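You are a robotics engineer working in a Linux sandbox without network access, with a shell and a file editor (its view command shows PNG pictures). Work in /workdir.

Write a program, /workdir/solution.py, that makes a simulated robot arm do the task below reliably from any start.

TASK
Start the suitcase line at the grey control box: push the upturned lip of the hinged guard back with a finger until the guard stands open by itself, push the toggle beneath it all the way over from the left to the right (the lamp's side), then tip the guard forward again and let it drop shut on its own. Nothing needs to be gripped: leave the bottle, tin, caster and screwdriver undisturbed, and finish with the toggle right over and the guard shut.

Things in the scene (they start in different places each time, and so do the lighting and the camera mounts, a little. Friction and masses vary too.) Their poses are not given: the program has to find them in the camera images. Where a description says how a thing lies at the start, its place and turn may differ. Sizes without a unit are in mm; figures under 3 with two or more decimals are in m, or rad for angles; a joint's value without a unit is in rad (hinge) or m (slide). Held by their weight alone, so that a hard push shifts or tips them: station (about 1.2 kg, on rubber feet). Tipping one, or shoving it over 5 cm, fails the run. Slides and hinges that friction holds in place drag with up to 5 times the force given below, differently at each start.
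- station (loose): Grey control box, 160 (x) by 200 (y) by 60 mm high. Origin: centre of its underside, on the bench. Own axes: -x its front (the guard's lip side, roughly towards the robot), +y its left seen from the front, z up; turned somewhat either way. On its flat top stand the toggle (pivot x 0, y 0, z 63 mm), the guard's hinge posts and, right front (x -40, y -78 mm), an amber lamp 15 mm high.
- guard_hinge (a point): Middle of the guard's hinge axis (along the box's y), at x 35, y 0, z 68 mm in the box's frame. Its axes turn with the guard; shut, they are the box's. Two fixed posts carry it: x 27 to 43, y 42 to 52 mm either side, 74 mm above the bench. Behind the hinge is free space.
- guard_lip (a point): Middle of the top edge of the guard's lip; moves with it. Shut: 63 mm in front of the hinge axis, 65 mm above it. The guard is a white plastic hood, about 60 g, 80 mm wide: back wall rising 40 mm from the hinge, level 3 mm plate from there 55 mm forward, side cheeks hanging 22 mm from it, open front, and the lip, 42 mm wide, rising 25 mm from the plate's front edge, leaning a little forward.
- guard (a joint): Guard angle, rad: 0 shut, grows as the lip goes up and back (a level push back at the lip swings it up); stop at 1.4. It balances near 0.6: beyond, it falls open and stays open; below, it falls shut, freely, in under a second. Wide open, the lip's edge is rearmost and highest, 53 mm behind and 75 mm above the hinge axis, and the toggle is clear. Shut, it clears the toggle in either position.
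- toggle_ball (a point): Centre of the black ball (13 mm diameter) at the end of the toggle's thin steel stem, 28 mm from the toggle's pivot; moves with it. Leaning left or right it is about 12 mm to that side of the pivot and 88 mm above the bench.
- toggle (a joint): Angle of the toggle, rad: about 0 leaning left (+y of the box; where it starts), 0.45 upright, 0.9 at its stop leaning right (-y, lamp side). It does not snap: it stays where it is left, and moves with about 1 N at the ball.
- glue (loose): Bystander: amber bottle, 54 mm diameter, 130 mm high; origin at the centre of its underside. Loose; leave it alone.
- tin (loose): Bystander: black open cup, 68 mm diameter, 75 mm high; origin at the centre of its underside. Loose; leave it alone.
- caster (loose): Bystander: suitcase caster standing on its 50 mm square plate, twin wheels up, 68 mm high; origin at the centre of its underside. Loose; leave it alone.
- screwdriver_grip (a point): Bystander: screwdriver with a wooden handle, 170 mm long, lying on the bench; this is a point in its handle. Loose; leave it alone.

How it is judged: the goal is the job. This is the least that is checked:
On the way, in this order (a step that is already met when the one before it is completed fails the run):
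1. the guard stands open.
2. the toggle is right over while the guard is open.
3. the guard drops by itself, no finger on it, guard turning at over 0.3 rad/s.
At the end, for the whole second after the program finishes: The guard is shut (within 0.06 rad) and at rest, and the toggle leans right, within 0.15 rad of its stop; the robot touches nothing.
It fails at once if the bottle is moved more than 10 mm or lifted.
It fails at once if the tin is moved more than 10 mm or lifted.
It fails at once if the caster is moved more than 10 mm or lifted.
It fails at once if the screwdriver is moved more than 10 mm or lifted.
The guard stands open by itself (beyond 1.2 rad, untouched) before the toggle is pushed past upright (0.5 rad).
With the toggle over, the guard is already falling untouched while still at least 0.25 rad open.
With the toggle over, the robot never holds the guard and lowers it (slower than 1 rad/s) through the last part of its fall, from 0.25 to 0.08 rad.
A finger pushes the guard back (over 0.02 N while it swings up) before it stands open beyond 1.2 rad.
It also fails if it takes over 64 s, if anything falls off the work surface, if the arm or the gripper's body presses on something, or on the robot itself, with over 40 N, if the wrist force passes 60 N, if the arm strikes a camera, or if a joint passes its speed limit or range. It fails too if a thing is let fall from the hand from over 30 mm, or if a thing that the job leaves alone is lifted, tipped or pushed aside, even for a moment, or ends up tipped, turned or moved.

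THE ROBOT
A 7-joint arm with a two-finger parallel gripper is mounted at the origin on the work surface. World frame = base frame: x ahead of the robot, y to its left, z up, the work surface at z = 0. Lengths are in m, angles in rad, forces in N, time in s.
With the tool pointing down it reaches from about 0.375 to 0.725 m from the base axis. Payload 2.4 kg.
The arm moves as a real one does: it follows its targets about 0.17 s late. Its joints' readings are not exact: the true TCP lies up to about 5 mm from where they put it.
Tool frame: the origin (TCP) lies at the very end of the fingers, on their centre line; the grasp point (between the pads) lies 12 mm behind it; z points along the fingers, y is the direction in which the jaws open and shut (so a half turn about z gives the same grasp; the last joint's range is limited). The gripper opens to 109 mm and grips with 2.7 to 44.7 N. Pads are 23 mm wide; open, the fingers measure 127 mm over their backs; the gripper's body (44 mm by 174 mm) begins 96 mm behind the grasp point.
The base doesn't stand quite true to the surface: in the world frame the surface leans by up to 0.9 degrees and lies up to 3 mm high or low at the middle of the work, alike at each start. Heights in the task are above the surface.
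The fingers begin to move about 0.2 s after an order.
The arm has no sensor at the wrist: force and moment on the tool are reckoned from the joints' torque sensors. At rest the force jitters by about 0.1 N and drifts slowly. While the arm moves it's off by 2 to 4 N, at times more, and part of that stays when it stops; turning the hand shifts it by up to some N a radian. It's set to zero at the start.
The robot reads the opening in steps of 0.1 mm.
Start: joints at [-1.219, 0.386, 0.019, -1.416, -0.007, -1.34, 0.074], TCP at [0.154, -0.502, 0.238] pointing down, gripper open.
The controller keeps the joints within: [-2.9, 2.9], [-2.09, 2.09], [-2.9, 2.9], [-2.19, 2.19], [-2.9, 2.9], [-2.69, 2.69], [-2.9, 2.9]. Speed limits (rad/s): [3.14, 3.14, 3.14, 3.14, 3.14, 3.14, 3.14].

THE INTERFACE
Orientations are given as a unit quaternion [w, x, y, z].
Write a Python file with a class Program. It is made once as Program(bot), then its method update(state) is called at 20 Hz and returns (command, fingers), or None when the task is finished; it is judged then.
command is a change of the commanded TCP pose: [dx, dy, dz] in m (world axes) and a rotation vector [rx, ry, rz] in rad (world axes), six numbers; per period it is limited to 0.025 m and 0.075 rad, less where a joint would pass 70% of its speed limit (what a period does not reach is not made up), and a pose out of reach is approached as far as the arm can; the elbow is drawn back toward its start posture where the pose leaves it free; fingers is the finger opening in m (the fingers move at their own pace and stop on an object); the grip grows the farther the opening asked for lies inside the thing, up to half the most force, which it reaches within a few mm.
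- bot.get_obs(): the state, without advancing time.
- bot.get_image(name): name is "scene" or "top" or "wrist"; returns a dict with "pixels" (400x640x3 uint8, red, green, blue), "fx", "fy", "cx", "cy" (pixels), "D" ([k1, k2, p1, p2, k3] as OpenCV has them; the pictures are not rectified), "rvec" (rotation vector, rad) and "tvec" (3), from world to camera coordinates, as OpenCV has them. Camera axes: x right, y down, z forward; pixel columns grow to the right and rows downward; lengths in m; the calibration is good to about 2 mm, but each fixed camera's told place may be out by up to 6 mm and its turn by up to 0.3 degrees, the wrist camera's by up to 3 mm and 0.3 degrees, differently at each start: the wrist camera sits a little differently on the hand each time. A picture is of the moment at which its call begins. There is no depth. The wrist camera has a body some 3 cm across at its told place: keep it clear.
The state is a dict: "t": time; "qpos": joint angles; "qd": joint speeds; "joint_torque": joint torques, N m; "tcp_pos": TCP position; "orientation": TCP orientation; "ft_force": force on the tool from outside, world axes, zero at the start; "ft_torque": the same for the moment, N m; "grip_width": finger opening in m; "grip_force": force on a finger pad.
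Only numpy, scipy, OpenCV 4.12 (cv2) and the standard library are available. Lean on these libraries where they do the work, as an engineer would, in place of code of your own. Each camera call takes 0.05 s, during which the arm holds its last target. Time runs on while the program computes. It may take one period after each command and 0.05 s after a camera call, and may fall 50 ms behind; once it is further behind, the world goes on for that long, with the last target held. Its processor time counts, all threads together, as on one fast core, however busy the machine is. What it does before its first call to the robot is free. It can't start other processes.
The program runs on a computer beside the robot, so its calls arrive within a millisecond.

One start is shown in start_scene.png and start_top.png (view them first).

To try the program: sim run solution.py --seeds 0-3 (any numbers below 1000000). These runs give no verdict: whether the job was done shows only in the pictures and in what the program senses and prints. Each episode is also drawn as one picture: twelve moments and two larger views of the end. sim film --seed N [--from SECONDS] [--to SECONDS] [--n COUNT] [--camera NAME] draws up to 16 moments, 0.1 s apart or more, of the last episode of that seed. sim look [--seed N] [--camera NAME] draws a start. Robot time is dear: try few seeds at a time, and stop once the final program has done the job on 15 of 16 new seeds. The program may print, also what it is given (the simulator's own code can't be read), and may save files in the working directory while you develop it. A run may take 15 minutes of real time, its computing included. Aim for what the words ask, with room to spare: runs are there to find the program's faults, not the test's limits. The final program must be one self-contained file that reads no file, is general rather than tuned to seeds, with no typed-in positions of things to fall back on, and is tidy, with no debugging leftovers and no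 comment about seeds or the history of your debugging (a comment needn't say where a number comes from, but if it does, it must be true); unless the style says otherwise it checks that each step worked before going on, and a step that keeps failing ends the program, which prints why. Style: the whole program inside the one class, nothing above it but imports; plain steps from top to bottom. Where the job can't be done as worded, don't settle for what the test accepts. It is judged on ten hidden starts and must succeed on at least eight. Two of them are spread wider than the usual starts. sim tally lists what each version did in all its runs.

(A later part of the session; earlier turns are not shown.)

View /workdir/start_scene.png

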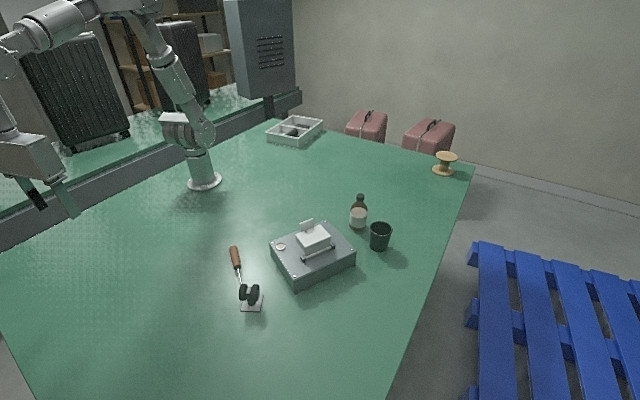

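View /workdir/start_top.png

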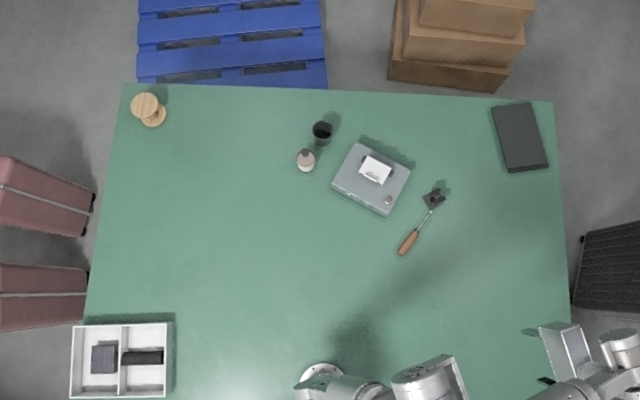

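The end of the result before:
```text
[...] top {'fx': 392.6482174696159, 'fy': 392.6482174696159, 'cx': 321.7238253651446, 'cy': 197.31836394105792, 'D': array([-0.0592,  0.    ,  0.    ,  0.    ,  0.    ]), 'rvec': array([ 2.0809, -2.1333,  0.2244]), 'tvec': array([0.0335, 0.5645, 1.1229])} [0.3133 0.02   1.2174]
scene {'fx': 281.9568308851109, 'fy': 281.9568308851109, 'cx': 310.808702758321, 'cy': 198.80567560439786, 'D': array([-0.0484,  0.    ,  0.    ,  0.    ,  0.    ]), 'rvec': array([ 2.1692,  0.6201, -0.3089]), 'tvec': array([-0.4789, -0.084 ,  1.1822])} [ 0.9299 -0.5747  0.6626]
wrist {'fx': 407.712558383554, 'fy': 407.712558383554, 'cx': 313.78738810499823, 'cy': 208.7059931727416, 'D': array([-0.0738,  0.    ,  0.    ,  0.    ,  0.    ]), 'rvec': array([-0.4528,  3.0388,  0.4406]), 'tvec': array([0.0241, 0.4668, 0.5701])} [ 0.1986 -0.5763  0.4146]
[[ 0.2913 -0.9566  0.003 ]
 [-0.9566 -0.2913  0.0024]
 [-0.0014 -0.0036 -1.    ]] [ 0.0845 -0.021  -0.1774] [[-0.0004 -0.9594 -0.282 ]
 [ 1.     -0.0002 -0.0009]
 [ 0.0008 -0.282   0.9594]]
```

```bash
cd /workdir; cat > coarse.py <<'E'
import pickle,glob,cv2,numpy as np,time
def project(im,P):
    K=np.array([[im['fx'],0,im['cx']],[0,im['fy'],im['cy']],[0,0,1]])
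    return cv2.projectPoints(np.asarray(P,float).reshape(-1,3),np.array(im['rvec']),np.array(im['tvec']),K,np.array(im['D']))[0].reshape(np.shape(P)[:-1]+(2,))
def sample(im,P):
    uv=project(im,P).astype(np.float32)
    return cv2.remap(im['pixels'].astype(np.float32),uv,None,cv2.INTER_LINEAR,borderMode=cv2.BORDER_REPLICATE)
def coarse(im):
    c=0.003
    X,Y=np.meshgrid(np.arange(.2,.95,c),np.arange(-.55,.55,c),indexing='ij')
    v=sample(im,np.dstack([X,Y,np.full_like(X,.06)]))
    L=np.log(v+8)
    green=L[...,1]-(L[...,0]+L[...,2])/2
    grey=np.clip(1-green/ (0.6*np.median(green)),0,1).astype(np.float32)
    a=np.arange(-48,49)*c
    U,V=np.meshgrid(a,a,indexing='ij')
    best=(-1,)
    for yaw in np.radians(np.arange(-60,61,3)):
        x=U*np.cos(yaw)+V*np.sin(yaw);y=-U*np.sin(yaw)+V*np.cos(yaw)
        d=np.maximum(abs(x)-.08,abs(y)-.1)
        i=d<0;o=(d>0)&(d<.02)
        s=cv2.filter2D(grey,-1,(i/i.sum()-o/o.sum()).astype(np.float32))
        k=np.unravel_index(s.argmax(),s.shape)
        best=max(best,(s[k],X[k],Y[k],yaw))
    return best,v,grey
if __name__=='__main__':
  out=[]
  for f in sorted(glob.glob('d/start*')):
    d=pickle.load(open(f,'rb'));t=time.process_time();b,v,g=coarse(d['top']);print(f,np.round(b,3),time.process_time()-t)
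    out.append(np.vstack([v[...,::-1],np.dstack([g*255]*3)]))
  cv2.imwrite('m.png',np.hstack(out))
E
python3 coarse.py
```

View /workdir/m.png

```text
d/start_-0.0078.pkl [0.909 0.569 0.014 0.052] 0.39614035100000006
d/start_0.0335.pkl [ 0.913  0.581 -0.091 -0.052] 0.3182450779999999
d/start_0.0343.pkl [ 0.903  0.602 -0.067  0.105] 0.344659056
d/start_0.0572.pkl [0.879 0.59  0.161 0.157] 0.30671310099999993
d/start_0.0762.pkl [ 0.895  0.485  0.044 -0.157] 0.3356871000000001
d/start_0.0792.pkl [ 0.93   0.602  0.182 -0.262] 0.32829170900000015
[ WARN:0@2.083] global loadsave.cpp:1063 imwrite_ Unsupported depth image for selected encoder is fallbacked to CV_8U.
```

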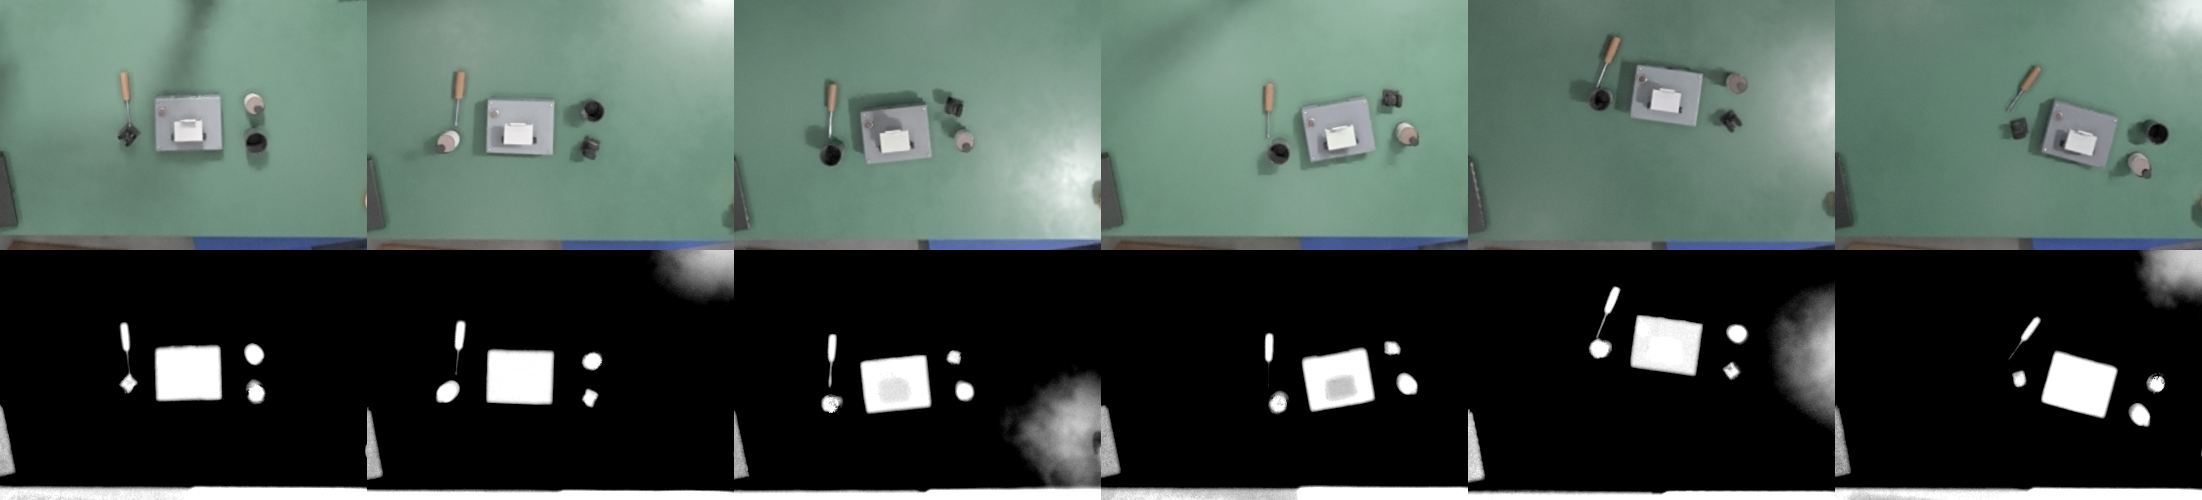

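```bash
cd /workdir; (sed '/__main__/,$d' coarse.py; cat <<'E'
from scipy.spatial.transform import Rotation as R
class Program:
    def __init__(s,bot): s.bot=bot; s.g=s.run(); s.w=0.109
    def update(s,st):
        s.st=st
        return next(s.g,None)
    def move(s,p,r,T):
        n=int(T*20);dp=p-s.p;dr=(r*s.r.inv()).as_rotvec()
        u=np.linspace(0,1,n+1);u=u*u*(3-2*u)
        for d in np.diff(u): yield np.r_[dp*d,dr*d],s.w
        s.p,s.r=p,r
        for _ in range(10): yield np.zeros(6),s.w
        print(np.round(s.st['tcp_pos']-p,4),np.round((R.from_quat(np.roll(s.st['orientation'],-1))*r.inv()).as_rotvec(),3),s.st['qpos'].round(2),s.st['ft_force'].round(1),s.st['grip_width'],s.st['grip_force'])
    def snap(s):
        d={n:s.bot.get_image(n) for n in('top','scene','wrist')}; d['st']=s.st; s.log.append(d); return d
    def run(s):
        s.log=[];d=s.snap();k='%.4f'%d['top']['tvec'][0]
        s.p=s.st['tcp_pos'];s.r=R.from_quat(np.roll(s.st['orientation'],-1))
        _,x,y,yaw=coarse(d['top'])[0]
        B=R.from_euler('z',yaw);o=np.array([x,y,0]);r=B*R.from_euler('x',np.pi)
        yield from s.move(o+B.apply([-.04,-.021,.23]),r,3)
        s.snap();s.w=0
        yield from s.move(o+B.apply([-.06,0,.15]),r,1.5)
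        s.snap()
        yield from s.move(o+B.apply([-.06,0,.18]),r,.5)
        yield from s.move(o+B.apply([.12,0,.16]),r,1.5)
        s.snap()
        yield from s.move(o+B.apply([.18,0,.14]),B*R.from_euler('y',-.3)*R.from_euler('x',np.pi),1.5)
        s.snap()
        pickle.dump(s.log,open(f'/workdir/d/hov_{k}.pkl','wb'))
E
) > ex.py; sim run ex.py --seeds 5; python3 -c "
import pickle,glob,cv2,numpy as np
L=pickle.load(open(glob.glob('d/hov*')[0],'rb'))
cv2.imwrite('m.png',np.vstack([np.hstack([d[n]['pixels'][...,::-1] for n in('top','scene','wrist')]) for d in L[1:]]))"
```

View /workdir/m.png

```text
seed 5: ran (12.72 s, 0.17 s of it while the program computed)
  peaks (forces smoothed over 0.04 s; joint_speed as a share of its limit): {'wrist_N': 0.71, 'joint_speed': 0.25}
  printed:
    [-0.0011 -0.0013  0.0013] [-0.005  0.     0.001] [ 0.13  0.47  0.38 -1.3  -0.18 -1.4   0.76] [-2.1 -4.1 -0.3] 0.10887000000000001 0.0
    [-0.0021 -0.0013  0.0004] [-0.005  0.002  0.001] [ 0.3   0.53  0.19 -1.44 -0.1  -1.19  0.76] [-0.8 -2.4  0.7] 0.000456 0.0
    [-0.0009 -0.0008  0.0015] [-0.004 -0.001  0.001] [ 0.32  0.51  0.14 -1.37 -0.08 -1.26  0.73] [-1.9 -3.1 -1.1] 0.000456 0.0
    [-0.0011  0.0012  0.0014] [-0.003 -0.001  0.004] [ 0.2   0.9   0.19 -0.69 -0.16 -1.56  0.58] [-0.4 -1.5  0.6] 0.000456 0.0
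    [-0.0007 -0.0011  0.0013] [-0.005 -0.001 -0.   ] [ 0.26  0.83  0.05 -0.97 -0.22 -1.1   0.63] [-2.9 -2.6 -1.3] 0.000456 0.0
seed 5 drawn, picture: /workdir/pics/film_7_5.png
1 run
```

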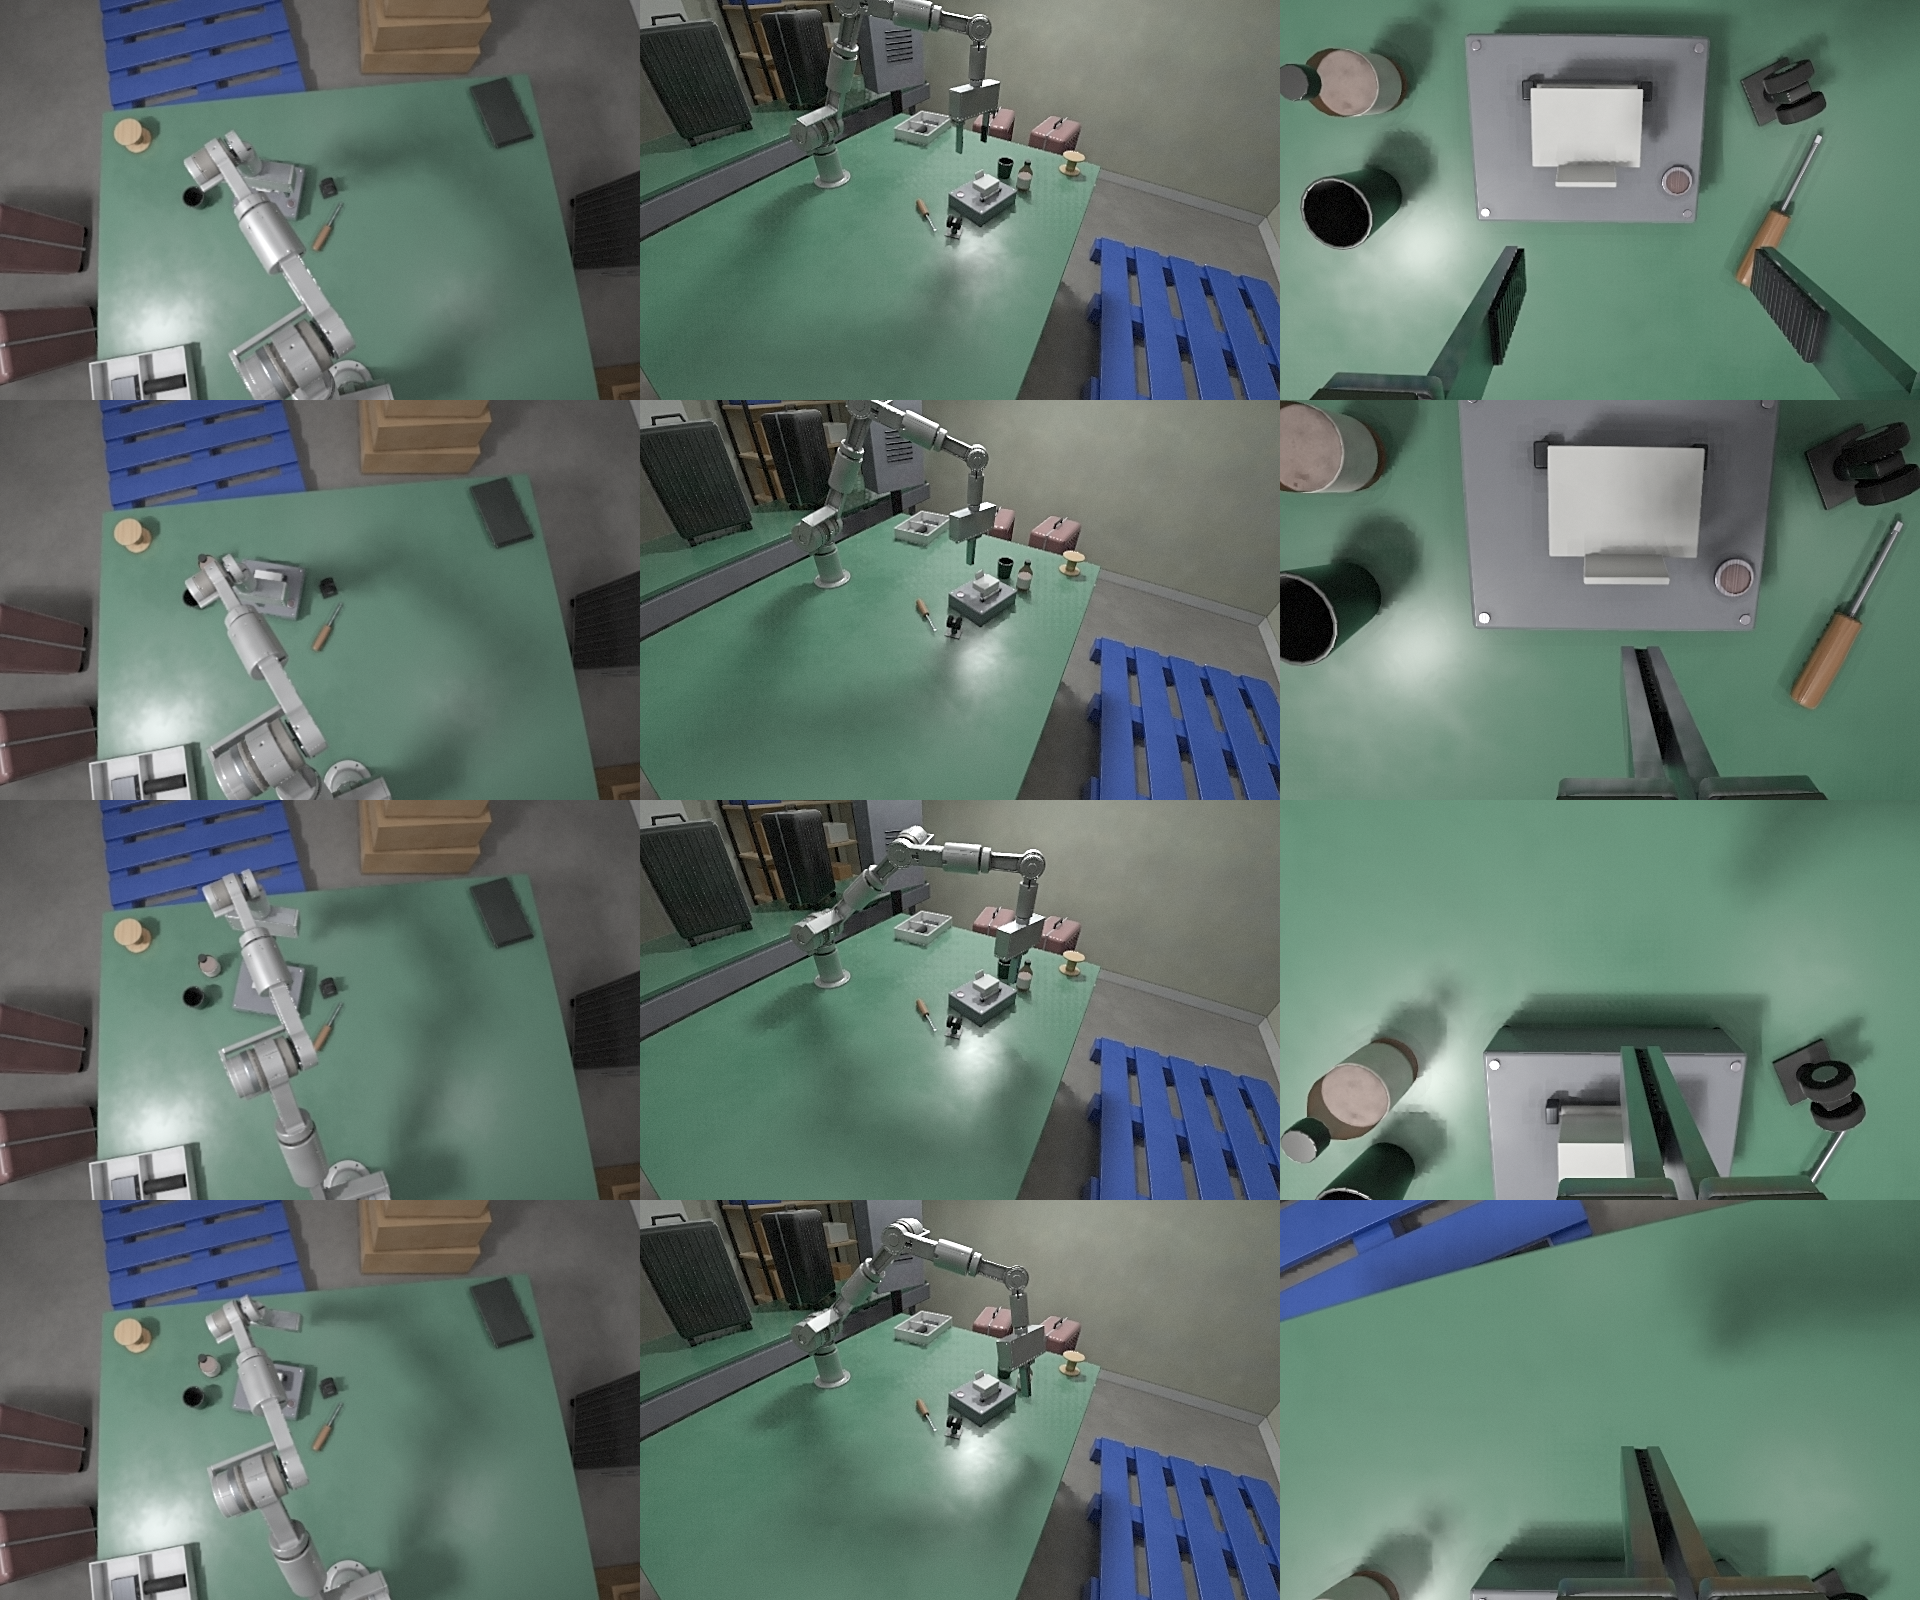

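```bash
cd /workdir; cat > solution.py <<'E'
import cv2
import numpy as np
from scipy.ndimage import gaussian_filter1d
from scipy.optimize import least_squares
from scipy.spatial.transform import Rotation


class Program:
    """Opens the guard, pushes the toggle over and tips the guard shut, all with shut fingers.

    Lengths are in m. Points are in the box's frame unless they are called world points.
    """

    PERIOD = 0.05
    BOX_HALF = (0.08, 0.10)
    BOX_TOP = 0.06
    HINGE = np.array([0.035, 0.0, 0.068])
    LIP = np.array([-0.063, 0.0, 0.065])        # top edge, from the hinge, guard shut
    PIVOT = np.array([0.0, 0.0, 0.063])
    STEM = 0.028
    BALL_RADIUS = 0.0065
    TOGGLE_STOP = 0.9
    FINGER_HALF = (0.0115, 0.009)               # shut fingertips, along the box's x and y
    VIEWPOINT = np.array([-0.04, -0.021, 0.23])  # the wrist camera sees the whole top from here
    CLEAR_HEIGHT = 0.185                        # above the guard at any angle

    def __init__(self, bot):
        self.bot = bot
        self.state = bot.get_obs()
        self.target_pos = np.array(self.state["tcp_pos"])
        self.target_rot = self.tool_rotation()
        self.box = None                         # world x, y, z and yaw
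        self.steps = self.run()

    def update(self, state):
        self.state = state
        try:
            command = next(self.steps, None)
        except RuntimeError as reason:
            print("Stopped:", reason)
            return None
        return None if command is None else (command, 0.0)

    def run(self):
        self.find_box()
        yield from self.move(self.VIEWPOINT, speed=0.25)
        yield from self.look()
        yield from self.look()
        yield from self.open_guard()
        yield from self.look()
        yield from self.push_toggle()
        yield from self.look()
        yield from self.tip_guard(0.42)
        yield from self.look()

    def look(self):
        yield from self.move(self.VIEWPOINT)
        yield from self.wait(0.6)
        image = self.bot.get_image("wrist")
        self.fit_box(image)

    def open_guard(self):
        lip = self.guard_points(self.LIP, 0.0)
        x = lip[0] - self.FINGER_HALF[0]
        low, high = lip[2] - 0.026, lip[2] - 0.009
        end = self.HINGE[0] - self.FINGER_HALF[0]
        yield from self.move([x - 0.018, 0, self.CLEAR_HEIGHT])
        yield from self.move([x - 0.018, 0, low])
        yield from self.follow([[x - 0.003, 0, low], [x + 0.015, 0, high], [end, 0, high]], speed=0.035)
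        yield from self.wait(0.4)
        yield from self.move([end - 0.03, 0, self.CLEAR_HEIGHT])

    def push_toggle(self):
        reach = self.BALL_RADIUS + self.FINGER_HALF[1]
        start = self.ball_point(0.0) + [0, reach + 0.012, -0.008]
        end = self.ball_point(self.TOGGLE_STOP) + [0, reach - 0.004, -0.008]
        yield from self.move([0, start[1], self.CLEAR_HEIGHT])
        yield from self.move(start, speed=0.08)
        yield from self.wait(0.4)
        self.bot.get_image("wrist")
        for y in np.arange(start[1], end[1], -0.008 * self.PERIOD):
            yield self.step_to(self.to_world([0, y, start[2]]), self.target_rot)
        yield from self.wait(0.4)
        self.bot.get_image("wrist")
        yield from self.move(end + [0, 0.012, 0], speed=0.03)
        yield from self.move([0, end[1] + 0.012, self.CLEAR_HEIGHT])

    def tip_guard(self, release_angle):
        path = [self.guard_points(self.LIP, a) + [self.FINGER_HALF[0] + 0.0015, 0, -0.013]
                for a in np.linspace(1.4, release_angle, 12)]
        start = path[0] + [0.015, 0, -0.003]
        radius = np.linalg.norm(self.to_world(start)[:2])
        tilt = np.clip((radius - 0.715) / 0.3, 0.0, 0.4)
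        yield from self.move([start[0], 0, self.CLEAR_HEIGHT], tilt=tilt)
        yield from self.move(start, speed=0.08, tilt=tilt)
        yield from self.follow(path, speed=0.04, tilt=tilt)
        yield from self.wait(1.0)
        yield from self.move([path[-1][0], 0, self.CLEAR_HEIGHT], tilt=tilt)

    # Geometry

    def to_world(self, points, box=None):
        box = self.box if box is None else box
        return np.asarray(points) @ Rotation.from_euler("z", box[3]).as_matrix().T + box[:3]

    def guard_points(self, points, angle):
        return self.HINGE + Rotation.from_euler("y", angle).apply(points)

    def ball_point(self, angle):
        lean = angle - self.TOGGLE_STOP / 2
        return self.PIVOT + self.STEM * np.array([0.0, -np.sin(lean), np.cos(lean)])

    # Motion

    def tool_rotation(self):
        return Rotation.from_quat(np.roll(self.state["orientation"], -1))

    def step_to(self, world_pos, rot):
        command = np.r_[world_pos - self.target_pos, (rot * self.target_rot.inv()).as_rotvec()]
        self.target_pos, self.target_rot = world_pos, rot
        return command

    def wait(self, seconds):
        for _ in range(round(seconds / self.PERIOD)):
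            yield np.zeros(6)

    def move(self, point, speed=0.12, tilt=0.0):
        yield from self.follow([point], speed, tilt)

    def follow(self, points, speed, tilt=0.0):
        path = np.vstack([self.target_pos, self.to_world(points)])
        along = np.r_[0.0, np.cumsum(np.linalg.norm(np.diff(path, axis=0), axis=1))]
        first = self.target_rot
        turn = (Rotation.from_euler("ZYX", [self.box[3], -tilt, np.pi]) * first.inv()).as_rotvec()
        seconds = max(along[-1] / speed, np.linalg.norm(turn) / 0.6, 0.3)
        for u in np.linspace(0, 1, int(seconds / self.PERIOD) + 2)[1:]:
            share = u * u * (3 - 2 * u)
            pos = np.array([np.interp(share * along[-1], along, axis) for axis in path.T])
            yield self.step_to(pos, Rotation.from_rotvec(share * turn) * first)

    # Vision

    @staticmethod
    def sample(image, channel, world_points):
        camera = np.array([[image["fx"], 0, image["cx"]], [0, image["fy"], image["cy"]], [0, 0, 1]])
        pixels, _ = cv2.projectPoints(world_points.reshape(-1, 3), np.asarray(image["rvec"]),
                                      np.asarray(image["tvec"]), camera, np.asarray(image["D"]))
        pixels = pixels.reshape(*world_points.shape[:2], 2).astype(np.float32)
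        return cv2.remap(channel, pixels, None, cv2.INTER_LINEAR, borderMode=cv2.BORDER_REPLICATE)

    @staticmethod
    def greenness(colours):
        return (colours @ np.array([-0.5, 1.0, -0.5])).astype(np.float32)

    def outline_distance(self, x, y, yaw):
        forward = x * np.cos(yaw) + y * np.sin(yaw)
        left = y * np.cos(yaw) - x * np.sin(yaw)
        return np.maximum(abs(forward) - self.BOX_HALF[0], abs(left) - self.BOX_HALF[1])

    def find_box(self):
        image = self.bot.get_image("top")
        cell = 0.004
        x, y = np.mgrid[0.25:0.9:cell, -0.55:0.55:cell]
        green = self.sample(image, self.greenness(np.log(image["pixels"] + 8.0)),
                            np.dstack([x, y, np.full_like(x, self.BOX_TOP)]))
        grey = np.clip(1 - green / (0.6 * np.median(green)), 0, 1)
        u, v = np.mgrid[-38:39, -38:39] * cell
        matches = []
        for yaw in np.radians(np.arange(-70, 71, 2.5)):
            distance = self.outline_distance(u, v, yaw)
            inside, around = distance < 0, (distance > 0) & (distance < 0.02)
            score = cv2.filter2D(grey, -1, inside / inside.sum() - around / around.sum())
            matches.append((score.max(), x.flat[score.argmax()], y.flat[score.argmax()], 0.0, yaw))
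        score, *pose = max(matches)
        self.box = np.array(pose)

    def fit_box(self, image):
        hx, hy = self.BOX_HALF
        span = np.linspace(-0.88, 0.88, 30)
        stations = [([-hx, s * hy], [-1, 0]) for s in span]
        stations += [([hx, side * s * hy], [1, 0]) for side in (-1, 1) for s in np.linspace(0.6, 0.9, 10)]
        stations += [([s * hx, side * hy], [0, side]) for side in (-1, 1) for s in span]
        spots, normals = np.array(stations).transpose(1, 0, 2)
        offsets = np.arange(-0.02, 0.02, 0.00025)
        lines = spots[:, None] + offsets[:, None] * normals[:, None]
        lines = self.to_world(np.dstack([lines, np.full(lines.shape[:2], self.BOX_TOP)]))
        green = self.sample(image, self.greenness(image["pixels"]), lines)
        edges = lines[np.arange(len(lines)), gaussian_filter1d(green, 6, order=1).argmax(axis=1)]
        eye = -Rotation.from_rotvec(image["rvec"]).inv().apply(image["tvec"])
        rays = edges - eye

        def misfit(box):
            hits = eye + rays * (box[2] + self.BOX_TOP - eye[2]) / rays[:, 2:] - box[:3]
            return self.outline_distance(hits[:, 0], hits[:, 1], box[3])

        fit = least_squares(misfit, self.box, loss="soft_l1", f_scale=0.001)
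        fit = least_squares(misfit, fit.x, loss="cauchy", f_scale=0.001)
        print(np.round(self.box,4), np.round(fit.x,4), np.mean(abs(fit.fun) < 0.002), np.median(abs(fit.fun)))
        self.box = fit.x
E
cat > wrap.txt <<'E'

import pickle
Base=Program
class Spy:
    def __init__(s,bot): s.bot=bot; s.ims=[]; s.st=None
    def get_obs(s): return s.bot.get_obs()
    def get_image(s,n):
        im=s.bot.get_image(n); s.ims.append((n,im,s.p.state,s.p.box)); return im
class Program(Base):
    def __init__(s,bot):
        spy=Spy(bot); spy.p=s; s.log=[]; Base.__init__(s,spy)
    def update(s,st):
        r=Base.update(s,st); s.log.append((st,s.target_pos,s.box))
        if r is None:
            k='%.4f'%s.bot.ims[0][1]['tvec'][0]; print('key',k)
            pickle.dump((s.bot.ims,s.log),open(f'/workdir/d/run_{k}.pkl','wb'))
        return r
E
cat solution.py wrap.txt > dev.py; sim run dev.py --seeds 5
```

```text
seed 5: ran (30.32 s, 0.07 s of it while the program computed)
  peaks (forces smoothed over 0.04 s; joint_speed as a share of its limit): {'wrist_N': 8.5, 'joint_speed': 0.25}
  printed:
    [ 0.602   0.182   0.     -0.2618] [ 0.6111  0.1842 -0.0037 -0.2721] 1.0 0.00012192623319991214
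    [ 0.6111  0.1842 -0.0037 -0.2721] [ 0.611   0.1843 -0.0037 -0.2707] 1.0 8.434255799777413e-05
    [ 0.611   0.1843 -0.0037 -0.2707] [ 0.6111  0.1844 -0.0037 -0.2714] 1.0 0.00012064569567482586
    [ 0.6111  0.1844 -0.0037 -0.2714] [ 0.6095  0.1794 -0.0036 -0.2715] 1.0 0.00010296025543609505
    [ 0.6095  0.1794 -0.0036 -0.2715] [ 0.6095  0.1794 -0.0036 -0.2712] 1.0 3.4873429748533136e-05
    key 0.0792
seed 5 drawn, picture: /workdir/pics/film_8_5.png
1 run
```

```bash
cd /workdir; cat > an.py <<'E'
import pickle,sys,cv2,numpy as np
from scipy.spatial.transform import Rotation as R
np.set_printoptions(precision=1,suppress=True)
ims,log=pickle.load(open(f'd/run_{sys.argv[1]}.pkl','rb'))
I=[i[1]['pixels'][...,::-1] for i in ims[2:]]
while len(I)%3:I.append(I[0]*0)
cv2.imwrite('m.png',np.vstack([np.hstack(I[i:i+3]) for i in range(0,len(I),3)]))
for st,p,b in log:
    B=R.from_euler('z',-b[3]);q=B.apply(st['tcp_pos']-b[:3])*1e3
    if q[2]<85: print('%.2f'%st['t'],B.apply(p-b[:3])*1e3,q,B.apply(st['ft_force']),st['grip_force'])
E
python3 an.py 0.0792
```

View /workdir/m.png

View /workdir/pics/film_8_5.png

```text
13.12 [ 0.  39.7 80.2] [-0.6 38.7 84.3] [-0.5 -4.5 -0.6] 0.0
13.18 [ 0.  39.7 80.2] [-0.6 38.7 83. ] [-0.8 -3.6  0.4] 0.0
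13.22 [ 0.  39.7 80.2] [-0.6 38.7 82.3] [-0.  -3.3  0.5] 0.0
13.28 [ 0.  39.7 80.2] [-0.5 38.7 82. ] [ 0.3 -4.1  0.2] 0.0
13.32 [ 0.  39.7 80.2] [-0.5 38.7 81.8] [ 0.8 -3.6  0.1] 0.0
13.38 [ 0.  39.7 80.2] [-0.5 38.7 81.7] [ 0.4 -3.7 -0.2] 0.0
13.43 [ 0.  39.7 80.2] [-0.5 38.7 81.7] [ 0.2 -4.  -0.2] 0.0
13.47 [ 0.  39.7 80.2] [-0.5 38.7 81.6] [ 0.2 -3.9 -0.2] 0.0
13.57 [-0.  39.3 80.2] [-0.5 38.7 81.6] [-0.1 -3.7 -0.5] 0.0
13.62 [ 0.  38.9 80.2] [-0.6 38.7 81.5] [ 0.2 -3.9 -0.3] 0.0
13.68 [-0.  38.5 80.2] [-0.6 38.7 81.5] [ 0.1 -3.9 -0.2] 0.0
13.72 [ 0.  38.1 80.2] [-0.6 38.5 81.4] [-0.1 -3.9 -0.6] 0.0
13.78 [-0.  37.7 80.2] [-0.8 38.3 81.2] [ 0.7 -3.1 -0.5] 0.0
13.82 [ 0.  37.3 80.2] [-0.9 38.1 80.9] [ 0.3 -2.4 -0.7] 0.0
13.88 [-0.  36.9 80.2] [-1.1 37.9 80.6] [ 0.3 -3.4  0.3] 0.0
13.93 [ 0.  36.5 80.2] [-1.3 37.7 80.4] [-0.2 -3.1  1. ] 0.0
13.97 [-0.  36.1 80.2] [-1.5 37.4 80.1] [-0.6 -3.4  1.8] 0.0
14.03 [ 0.  35.7 80.2] [-1.6 37.1 79.8] [-0.3 -3.4  1.4] 0.0
14.07 [ 0.  35.3 80.2] [-1.6 36.6 79.5] [-0.5 -3.7  0.7] 0.0
14.12 [-0.  34.9 80.2] [-1.6 36.1 79.3] [-0.9 -2.9  0.5] 0.0
14.18 [ 0.  34.5 80.2] [-1.5 35.5 79.4] [-1.  -2.1  0.1] 0.0
14.22 [-0.  34.1 80.2] [-1.3 35.  79.8] [-0.5 -2.2  0.7] 0.0
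14.28 [ 0.  33.7 80.2] [-1.1 34.5 80.1] [-0.  -2.3 -0.3] 0.0
14.32 [-0.  33.3 80.2] [-1.  34.1 80.4] [-0.4 -2.7 -0.9] 0.0
14.38 [ 0.  32.9 80.2] [-0.8 33.6 80.7] [-0.9 -2.4 -0.7] 0.0
14.43 [-0.  32.5 80.2] [-0.8 33.2 80.9] [-0.9 -3.  -0.4] 0.0
14.47 [ 0.  32.1 80.2] [-0.7 32.8 81.1] [-0.9 -3.3 -0.3] 0.0
14.53 [-0.  31.7 80.2] [-0.7 32.3 81.2] [-1.2 -2.9  0.3] 0.0
14.57 [-0.  31.3 80.2] [-0.6 31.9 81.3] [-1.5 -2.5 -0.6] 0.0
14.62 [ 0.  30.9 80.2] [-0.6 31.5 81.3] [-0.9 -1.8 -0.4] 0.0
14.68 [-0.  30.5 80.2] [-0.6 31.1 81.4] [-1.1 -2.7 -0.6] 0.0
14.72 [ 0.  30.1 80.2] [-0.6 30.7 81.4] [-1.3 -3.4  0.2] 0.0
14.78 [-0.  29.7 80.2] [-0.6 30.3 81.4] [-1.3 -3.8  0.9] 0.0
14.82 [ 0.  29.3 80.2] [-0.6 29.9 81.4] [-1.4 -3.   1.3] 0.0
14.88 [-0.  28.9 80.2] [-0.6 29.5 81.4] [-1.4 -2.4  1.7] 0.0
14.93 [ 0.  28.5 80.2] [-0.6 29.1 81.4] [-1.  -3.3  1.3] 0.0
14.97 [-0.  28.1 80.2] [-0.6 28.7 81.4] [-1.8 -3.3  1.4] 0.0
15.03 [ 0.  27.7 80.2] [-0.6 28.3 81.4] [-1.5 -2.9  1.3] 0.0
15.07 [-0.  27.3 80.2] [-0.6 27.9 81.4] [-1.3 -2.8  1. ] 0.0
15.12 [ 0.  26.9 80.2] [-0.6 27.5 81.5] [-1.7 -3.5  0.3] 0.0
15.18 [ 0.  26.5 80.2] [-0.6 27.1 81.4] [-1.5 -2.5  0. ] 0.0
15.22 [-0.  26.1 80.2] [-0.6 26.9 81.5] [-2.2 -2.5  0.4] 0.24682922288775444
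15.28 [ 0.  25.7 80.2] [-0.6 26.9 81.5] [-1.8 -1.7  0.1] 0.403848672285676
15.32 [-0.  25.3 80.2] [-0.6 26.9 81.5] [-1.4 -1.3 -0.5] 0.6253502704203129
15.38 [ 0.  24.9 80.2] [-0.7 26.8 81.5] [-1.  -0.6 -0.8] 0.8692187815904617
15.43 [-0.  24.5 80.2] [-0.7 26.8 81.5] [-0.5 -0.1 -1. ] 1.1860306933522224
15.47 [ 0.  24.1 80.2] [-0.7 26.7 81.5] [-0.7  0.6 -1.1] 1.5018145367503166
15.53 [-0.  23.7 80.2] [-0.7 26.7 81.6] [ 0.1  1.1 -1.3] 1.852504089474678
15.57 [ 0.  23.3 80.2] [-0.7 26.6 81.6] [ 0.7  2.1 -1.8] 2.1940407156944275
15.62 [-0.  22.9 80.2] [-0.7 26.4 81.7] [ 0.1  2.5 -0.5] 2.405891641974449
15.68 [ 0.  22.5 80.2] [-0.7 26.  81.9] [0.9 1.9 0.4] 2.542600706219673
15.72 [ 0.  22.1 80.2] [-0.7 25.8 82. ] [ 0.8  2.2 -0. ] 2.609243094921112
15.78 [-0.  21.7 80.2] [-0.7 25.6 82.1] [0.9 2.6 0.5] 2.6778604835271835
15.82 [ 0.  21.3 80.2] [-0.7 25.3 82.3] [0.6 3.4 0.8] 2.7489425987005234
15.88 [-0.  20.9 80.2] [-0.7 25.1 82.4] [0.3 3.8 1.3] 2.8181344270706177
15.93 [ 0.  20.5 80.2] [-0.7 24.9 82.5] [-0.2  3.4  1.4] 2.885509952902794
15.97 [-0.  20.1 80.2] [-0.7 24.7 82.6] [0.3 3.1 1.7] 2.9513197392225266
16.02 [ 0.  19.7 80.2] [-0.6 24.5 82.7] [0.1 3.1 1.7] 3.0164042115211487
16.07 [-0.  19.3 80.2] [-0.6 24.3 82.8] [0.2 3.3 1.8] 3.0791453272104263
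16.12 [ 0.  18.9 80.2] [-0.6 24.  82.9] [0.5 3.3 2. ] 3.1398946791887283
16.18 [-0.  18.5 80.2] [-0.6 23.8 83.1] [0.8 2.9 1.7] 3.198612481355667
16.23 [ 0.  18.1 80.2] [-0.6 23.6 83.2] [1.2 3.6 2.2] 3.254808336496353
16.27 [-0.  17.7 80.2] [-0.6 23.3 83.3] [1.2 3.9 2.3] 3.3096952736377716
16.32 [-0.  17.3 80.2] [-0.6 23.1 83.4] [1.5 3.8 2.9] 3.3627042174339294
16.38 [ 0.  16.9 80.2] [-0.6 22.8 83.5] [1.2 3.6 2.3] 3.4126440435647964
16.43 [-0.  16.5 80.2] [-0.6 22.6 83.6] [1.7 3.7 3.2] 3.45896378159523
16.48 [ 0.  16.1 80.2] [-0.6 22.3 83.7] [2.3 3.6 4.1] 3.5041286051273346
16.52 [-0.  15.7 80.2] [-0.8 21.8 83.7] [0.9 3.  4.4] 3.4217369556427
16.57 [ 0.  15.3 80.2] [-0.9 21.4 83.6] [1.2 5.  3.8] 3.202390596270561
16.62 [-0.  14.9 80.2] [-1.1 20.9 83.5] [-0.1  4.9  4.5] 3.315228223800659
16.68 [ 0.  14.5 80.2] [-1.2 20.4 83.5] [-0.5  4.8  3.7] 3.107471913099289
16.73 [-0.  14.1 80.2] [-1.3 19.9 83.4] [-0.5  4.   4.1] 3.1980085372924805
16.77 [ 0.  13.7 80.2] [-1.3 19.4 83.3] [-0.6  1.5  4.9] 3.0893050879240036
16.82 [-0.  13.3 80.2] [-1.4 18.8 83.3] [-2.   1.6  5.4] 3.0749400705099106
16.88 [-0.  12.9 80.2] [-1.4 18.3 83.2] [-1.3  2.3  5. ] 2.9886985570192337
16.93 [ 0.  12.5 80.2] [-1.4 17.8 83.2] [-0.8  2.8  4.7] 2.918151766061783
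16.98 [-0.  12.1 80.2] [-1.4 17.3 83.1] [-0.7  3.2  3.5] 2.7987753599882126
17.02 [ 0.  11.7 80.2] [-1.4 16.8 83.1] [-1.   1.9  3.8] 2.828775867819786
17.07 [-0.  11.3 80.2] [-1.4 16.3 83.1] [-1.7  2.1  3.1] 2.808433324098587
17.12 [ 0.  10.9 80.2] [-1.4 15.8 83. ] [-1.2  1.9  4.5] 2.788791060447693
17.18 [-0.  10.5 80.2] [-1.4 15.3 83. ] [-0.5  3.1  3.9] 2.7204112708568573
17.23 [ 0.  10.1 80.2] [-1.4 14.8 83. ] [-0.5  3.9  2.8] 2.7117253839969635
17.27 [-0.   9.7 80.2] [-1.4 14.4 83. ] [-0.5  3.1  2.5] 2.598058730363846
17.32 [ 0.   9.3 80.2] [-1.4 13.9 83. ] [-1.2  3.4  3. ] 2.6483841240406036
17.38 [-0.   8.9 80.2] [-1.4 13.4 82.9] [-0.7  3.   2.9] 2.604893669486046
17.43 [-0.   8.5 80.2] [-1.4 13.  83. ] [-1.4  2.5  3.1] 2.553413137793541
17.48 [ 0.   8.1 80.2] [-1.4 12.5 82.9] [-1.1  2.6  2.1] 2.5530333817005157
17.52 [-0.   7.7 80.2] [-1.4 12.  82.9] [-0.5  2.3  2.4] 2.5320571660995483
17.57 [ 0.   7.3 80.2] [-1.4 11.6 82.9] [-0.2  2.3  2. ] 2.4937932193279266
17.62 [-0.   6.9 80.2] [-1.4 10.9 82.7] [-1.2  2.3  2.3] 2.4739596247673035
17.68 [ 0.   6.5 80.2] [-1.4 10.1 82.6] [-1.3  2.8  2.6] 2.7597397193312645
17.73 [-0.   6.1 80.2] [-1.3  9.8 82.5] [-0.9  3.   3.4] 3.0540693551301956
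17.77 [ 0.   5.7 80.2] [-1.3  9.6 82.5] [-0.8  3.1  2.7] 3.156583160161972
17.82 [-0.   5.3 80.2] [-1.4  9.5 82.5] [-1.1  3.3  2.5] 3.2830023765563965
17.88 [ 0.   4.9 80.2] [-1.4  9.4 82.6] [-0.6  3.5  2.2] 3.4010106325149536
17.93 [-0.   4.5 80.2] [-1.4  9.3 82.6] [-0.   4.2  2.4] 3.5197966173291206
17.98 [-0.   4.1 80.2] [-1.4  9.2 82.6] [0.1 4.7 2.2] 3.6369603127241135
18.02 [ 0.   3.7 80.2] [-1.4  9.  82.6] [0.4 4.7 1.9] 3.7534014880657196
18.07 [-0.   3.3 80.2] [-1.4  8.9 82.6] [0.3 4.  1.7] 3.873877041041851
18.12 [ 0.   2.9 80.2] [-1.4  8.8 82.6] [0.2 4.4 2.2] 3.995137307792902
18.18 [-0.   2.5 80.2] [-1.4  8.7 82.6] [-0.3  4.6  2.3] 4.115994405001402
18.23 [ 0.   2.1 80.2] [-1.4  8.6 82.6] [-0.3  4.3  2.8] 4.232485787943006
18.27 [-0.   1.7 80.2] [-1.5  8.  82.6] [-0.1  4.4  3.3] 3.8712759548798203
18.32 [ 0.   1.3 80.2] [-1.5  7.2 82.6] [-0.5  4.9  3.2] 3.850821051746607
18.38 [-0.   0.9 80.2] [-1.5  6.6 82.5] [-0.9  5.3  2.8] 3.877013437449932
18.43 [ 0.   0.5 80.2] [-1.5  6.3 82.5] [-0.6  5.2  3.1] 3.941140710376203
18.48 [-0.   0.1 80.2] [-1.5  6.  82.6] [-0.4  5.2  2.4] 3.9495017984881997
18.52 [ 0.  -0.3 80.2] [-1.5  5.6 82.6] [0.1 4.9 2.9] 3.935104329138994
18.57 [ 0.  -0.3 80.2] [-1.5  5.2 82.5] [-0.4  5.3  3.7] 3.927597929723561
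18.62 [ 0.  -0.3 80.2] [-1.5  4.8 82.5] [-1.   4.8  3.5] 3.9297377597540617
18.68 [ 0.  -0.3 80.2] [-1.6  4.4 82.5] [-1.5  4.1  3.6] 3.9054787857457995
18.73 [ 0.  -0.3 80.2] [-1.6  4.1 82.5] [-0.6  4.7  3.4] 3.90047297347337
18.77 [ 0.  -0.3 80.2] [-1.6  4.  82.5] [-0.4  4.5  3.3] 3.918083617463708
18.82 [ 0.  -0.3 80.2] [-1.6  4.  82.5] [-0.4  4.3  3.2] 3.9323452580720186
18.88 [ 0.  -0.3 80.2] [-1.6  4.  82.5] [-0.4  4.3  3.2] 3.936967863701284
18.93 [ 0.  -0.3 80.2] [-1.6  4.  82.5] [-0.3  4.4  3.3] 3.9432512456551194
18.98 [-0.   0.2 80.2] [-1.6  4.  82.5] [-0.4  4.4  3.4] 3.949878173880279
19.07 [ 0.   1.5 80.2] [-1.6  4.  82.5] [-0.5  4.4  3.4] 3.9601571392267942
19.12 [-0.   3.4 80.2] [-1.6  4.  82.5] [-0.4  4.4  3.4] 3.9594310708343983
19.18 [-0.   5.5 80.2] [-1.6  4.  82.5] [-0.5  4.5  3.5] 3.96039130166173
19.23 [ 0.   7.6 80.2] [-1.5  4.  82.6] [-0.7  4.6  2.8] 3.858929299749434
19.27 [-0.   9.5 80.2] [-1.6  3.9 82.8] [ 0.   3.3 -0.4] 2.620992532465607
19.32 [-0.  10.8 80.2] [-1.6  3.6 82.9] [ 0.5  1.5 -1.3] 1.9884605705738068
19.38 [-0.  11.3 80.2] [-1.6  3.7 82.9] [ 0.4  1.  -1. ] 1.3179777190089226
19.43 [-0.  11.3 81.1] [-1.5  3.9 82.7] [-0.3 -1.7  0.6] 0.7358375564217567
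19.48 [-0.  11.3 83.8] [-0.9  4.2 82.6] [ 0.3 -3.5  0.7] 0.18383332528173923
19.52 [-0.  11.3 88. ] [ 0.   4.7 82.5] [ 0.6 -4.1  0. ] 0.0
19.57 [-0.  11.3 93.4] [ 0.2  5.4 82.9] [ 0.4 -2.9  1.1] 0.0
19.62 [ -0.   11.3 100. ] [ 0.3  5.9 84.1] [ 0.6 -2.3  0.2] 0.0
```

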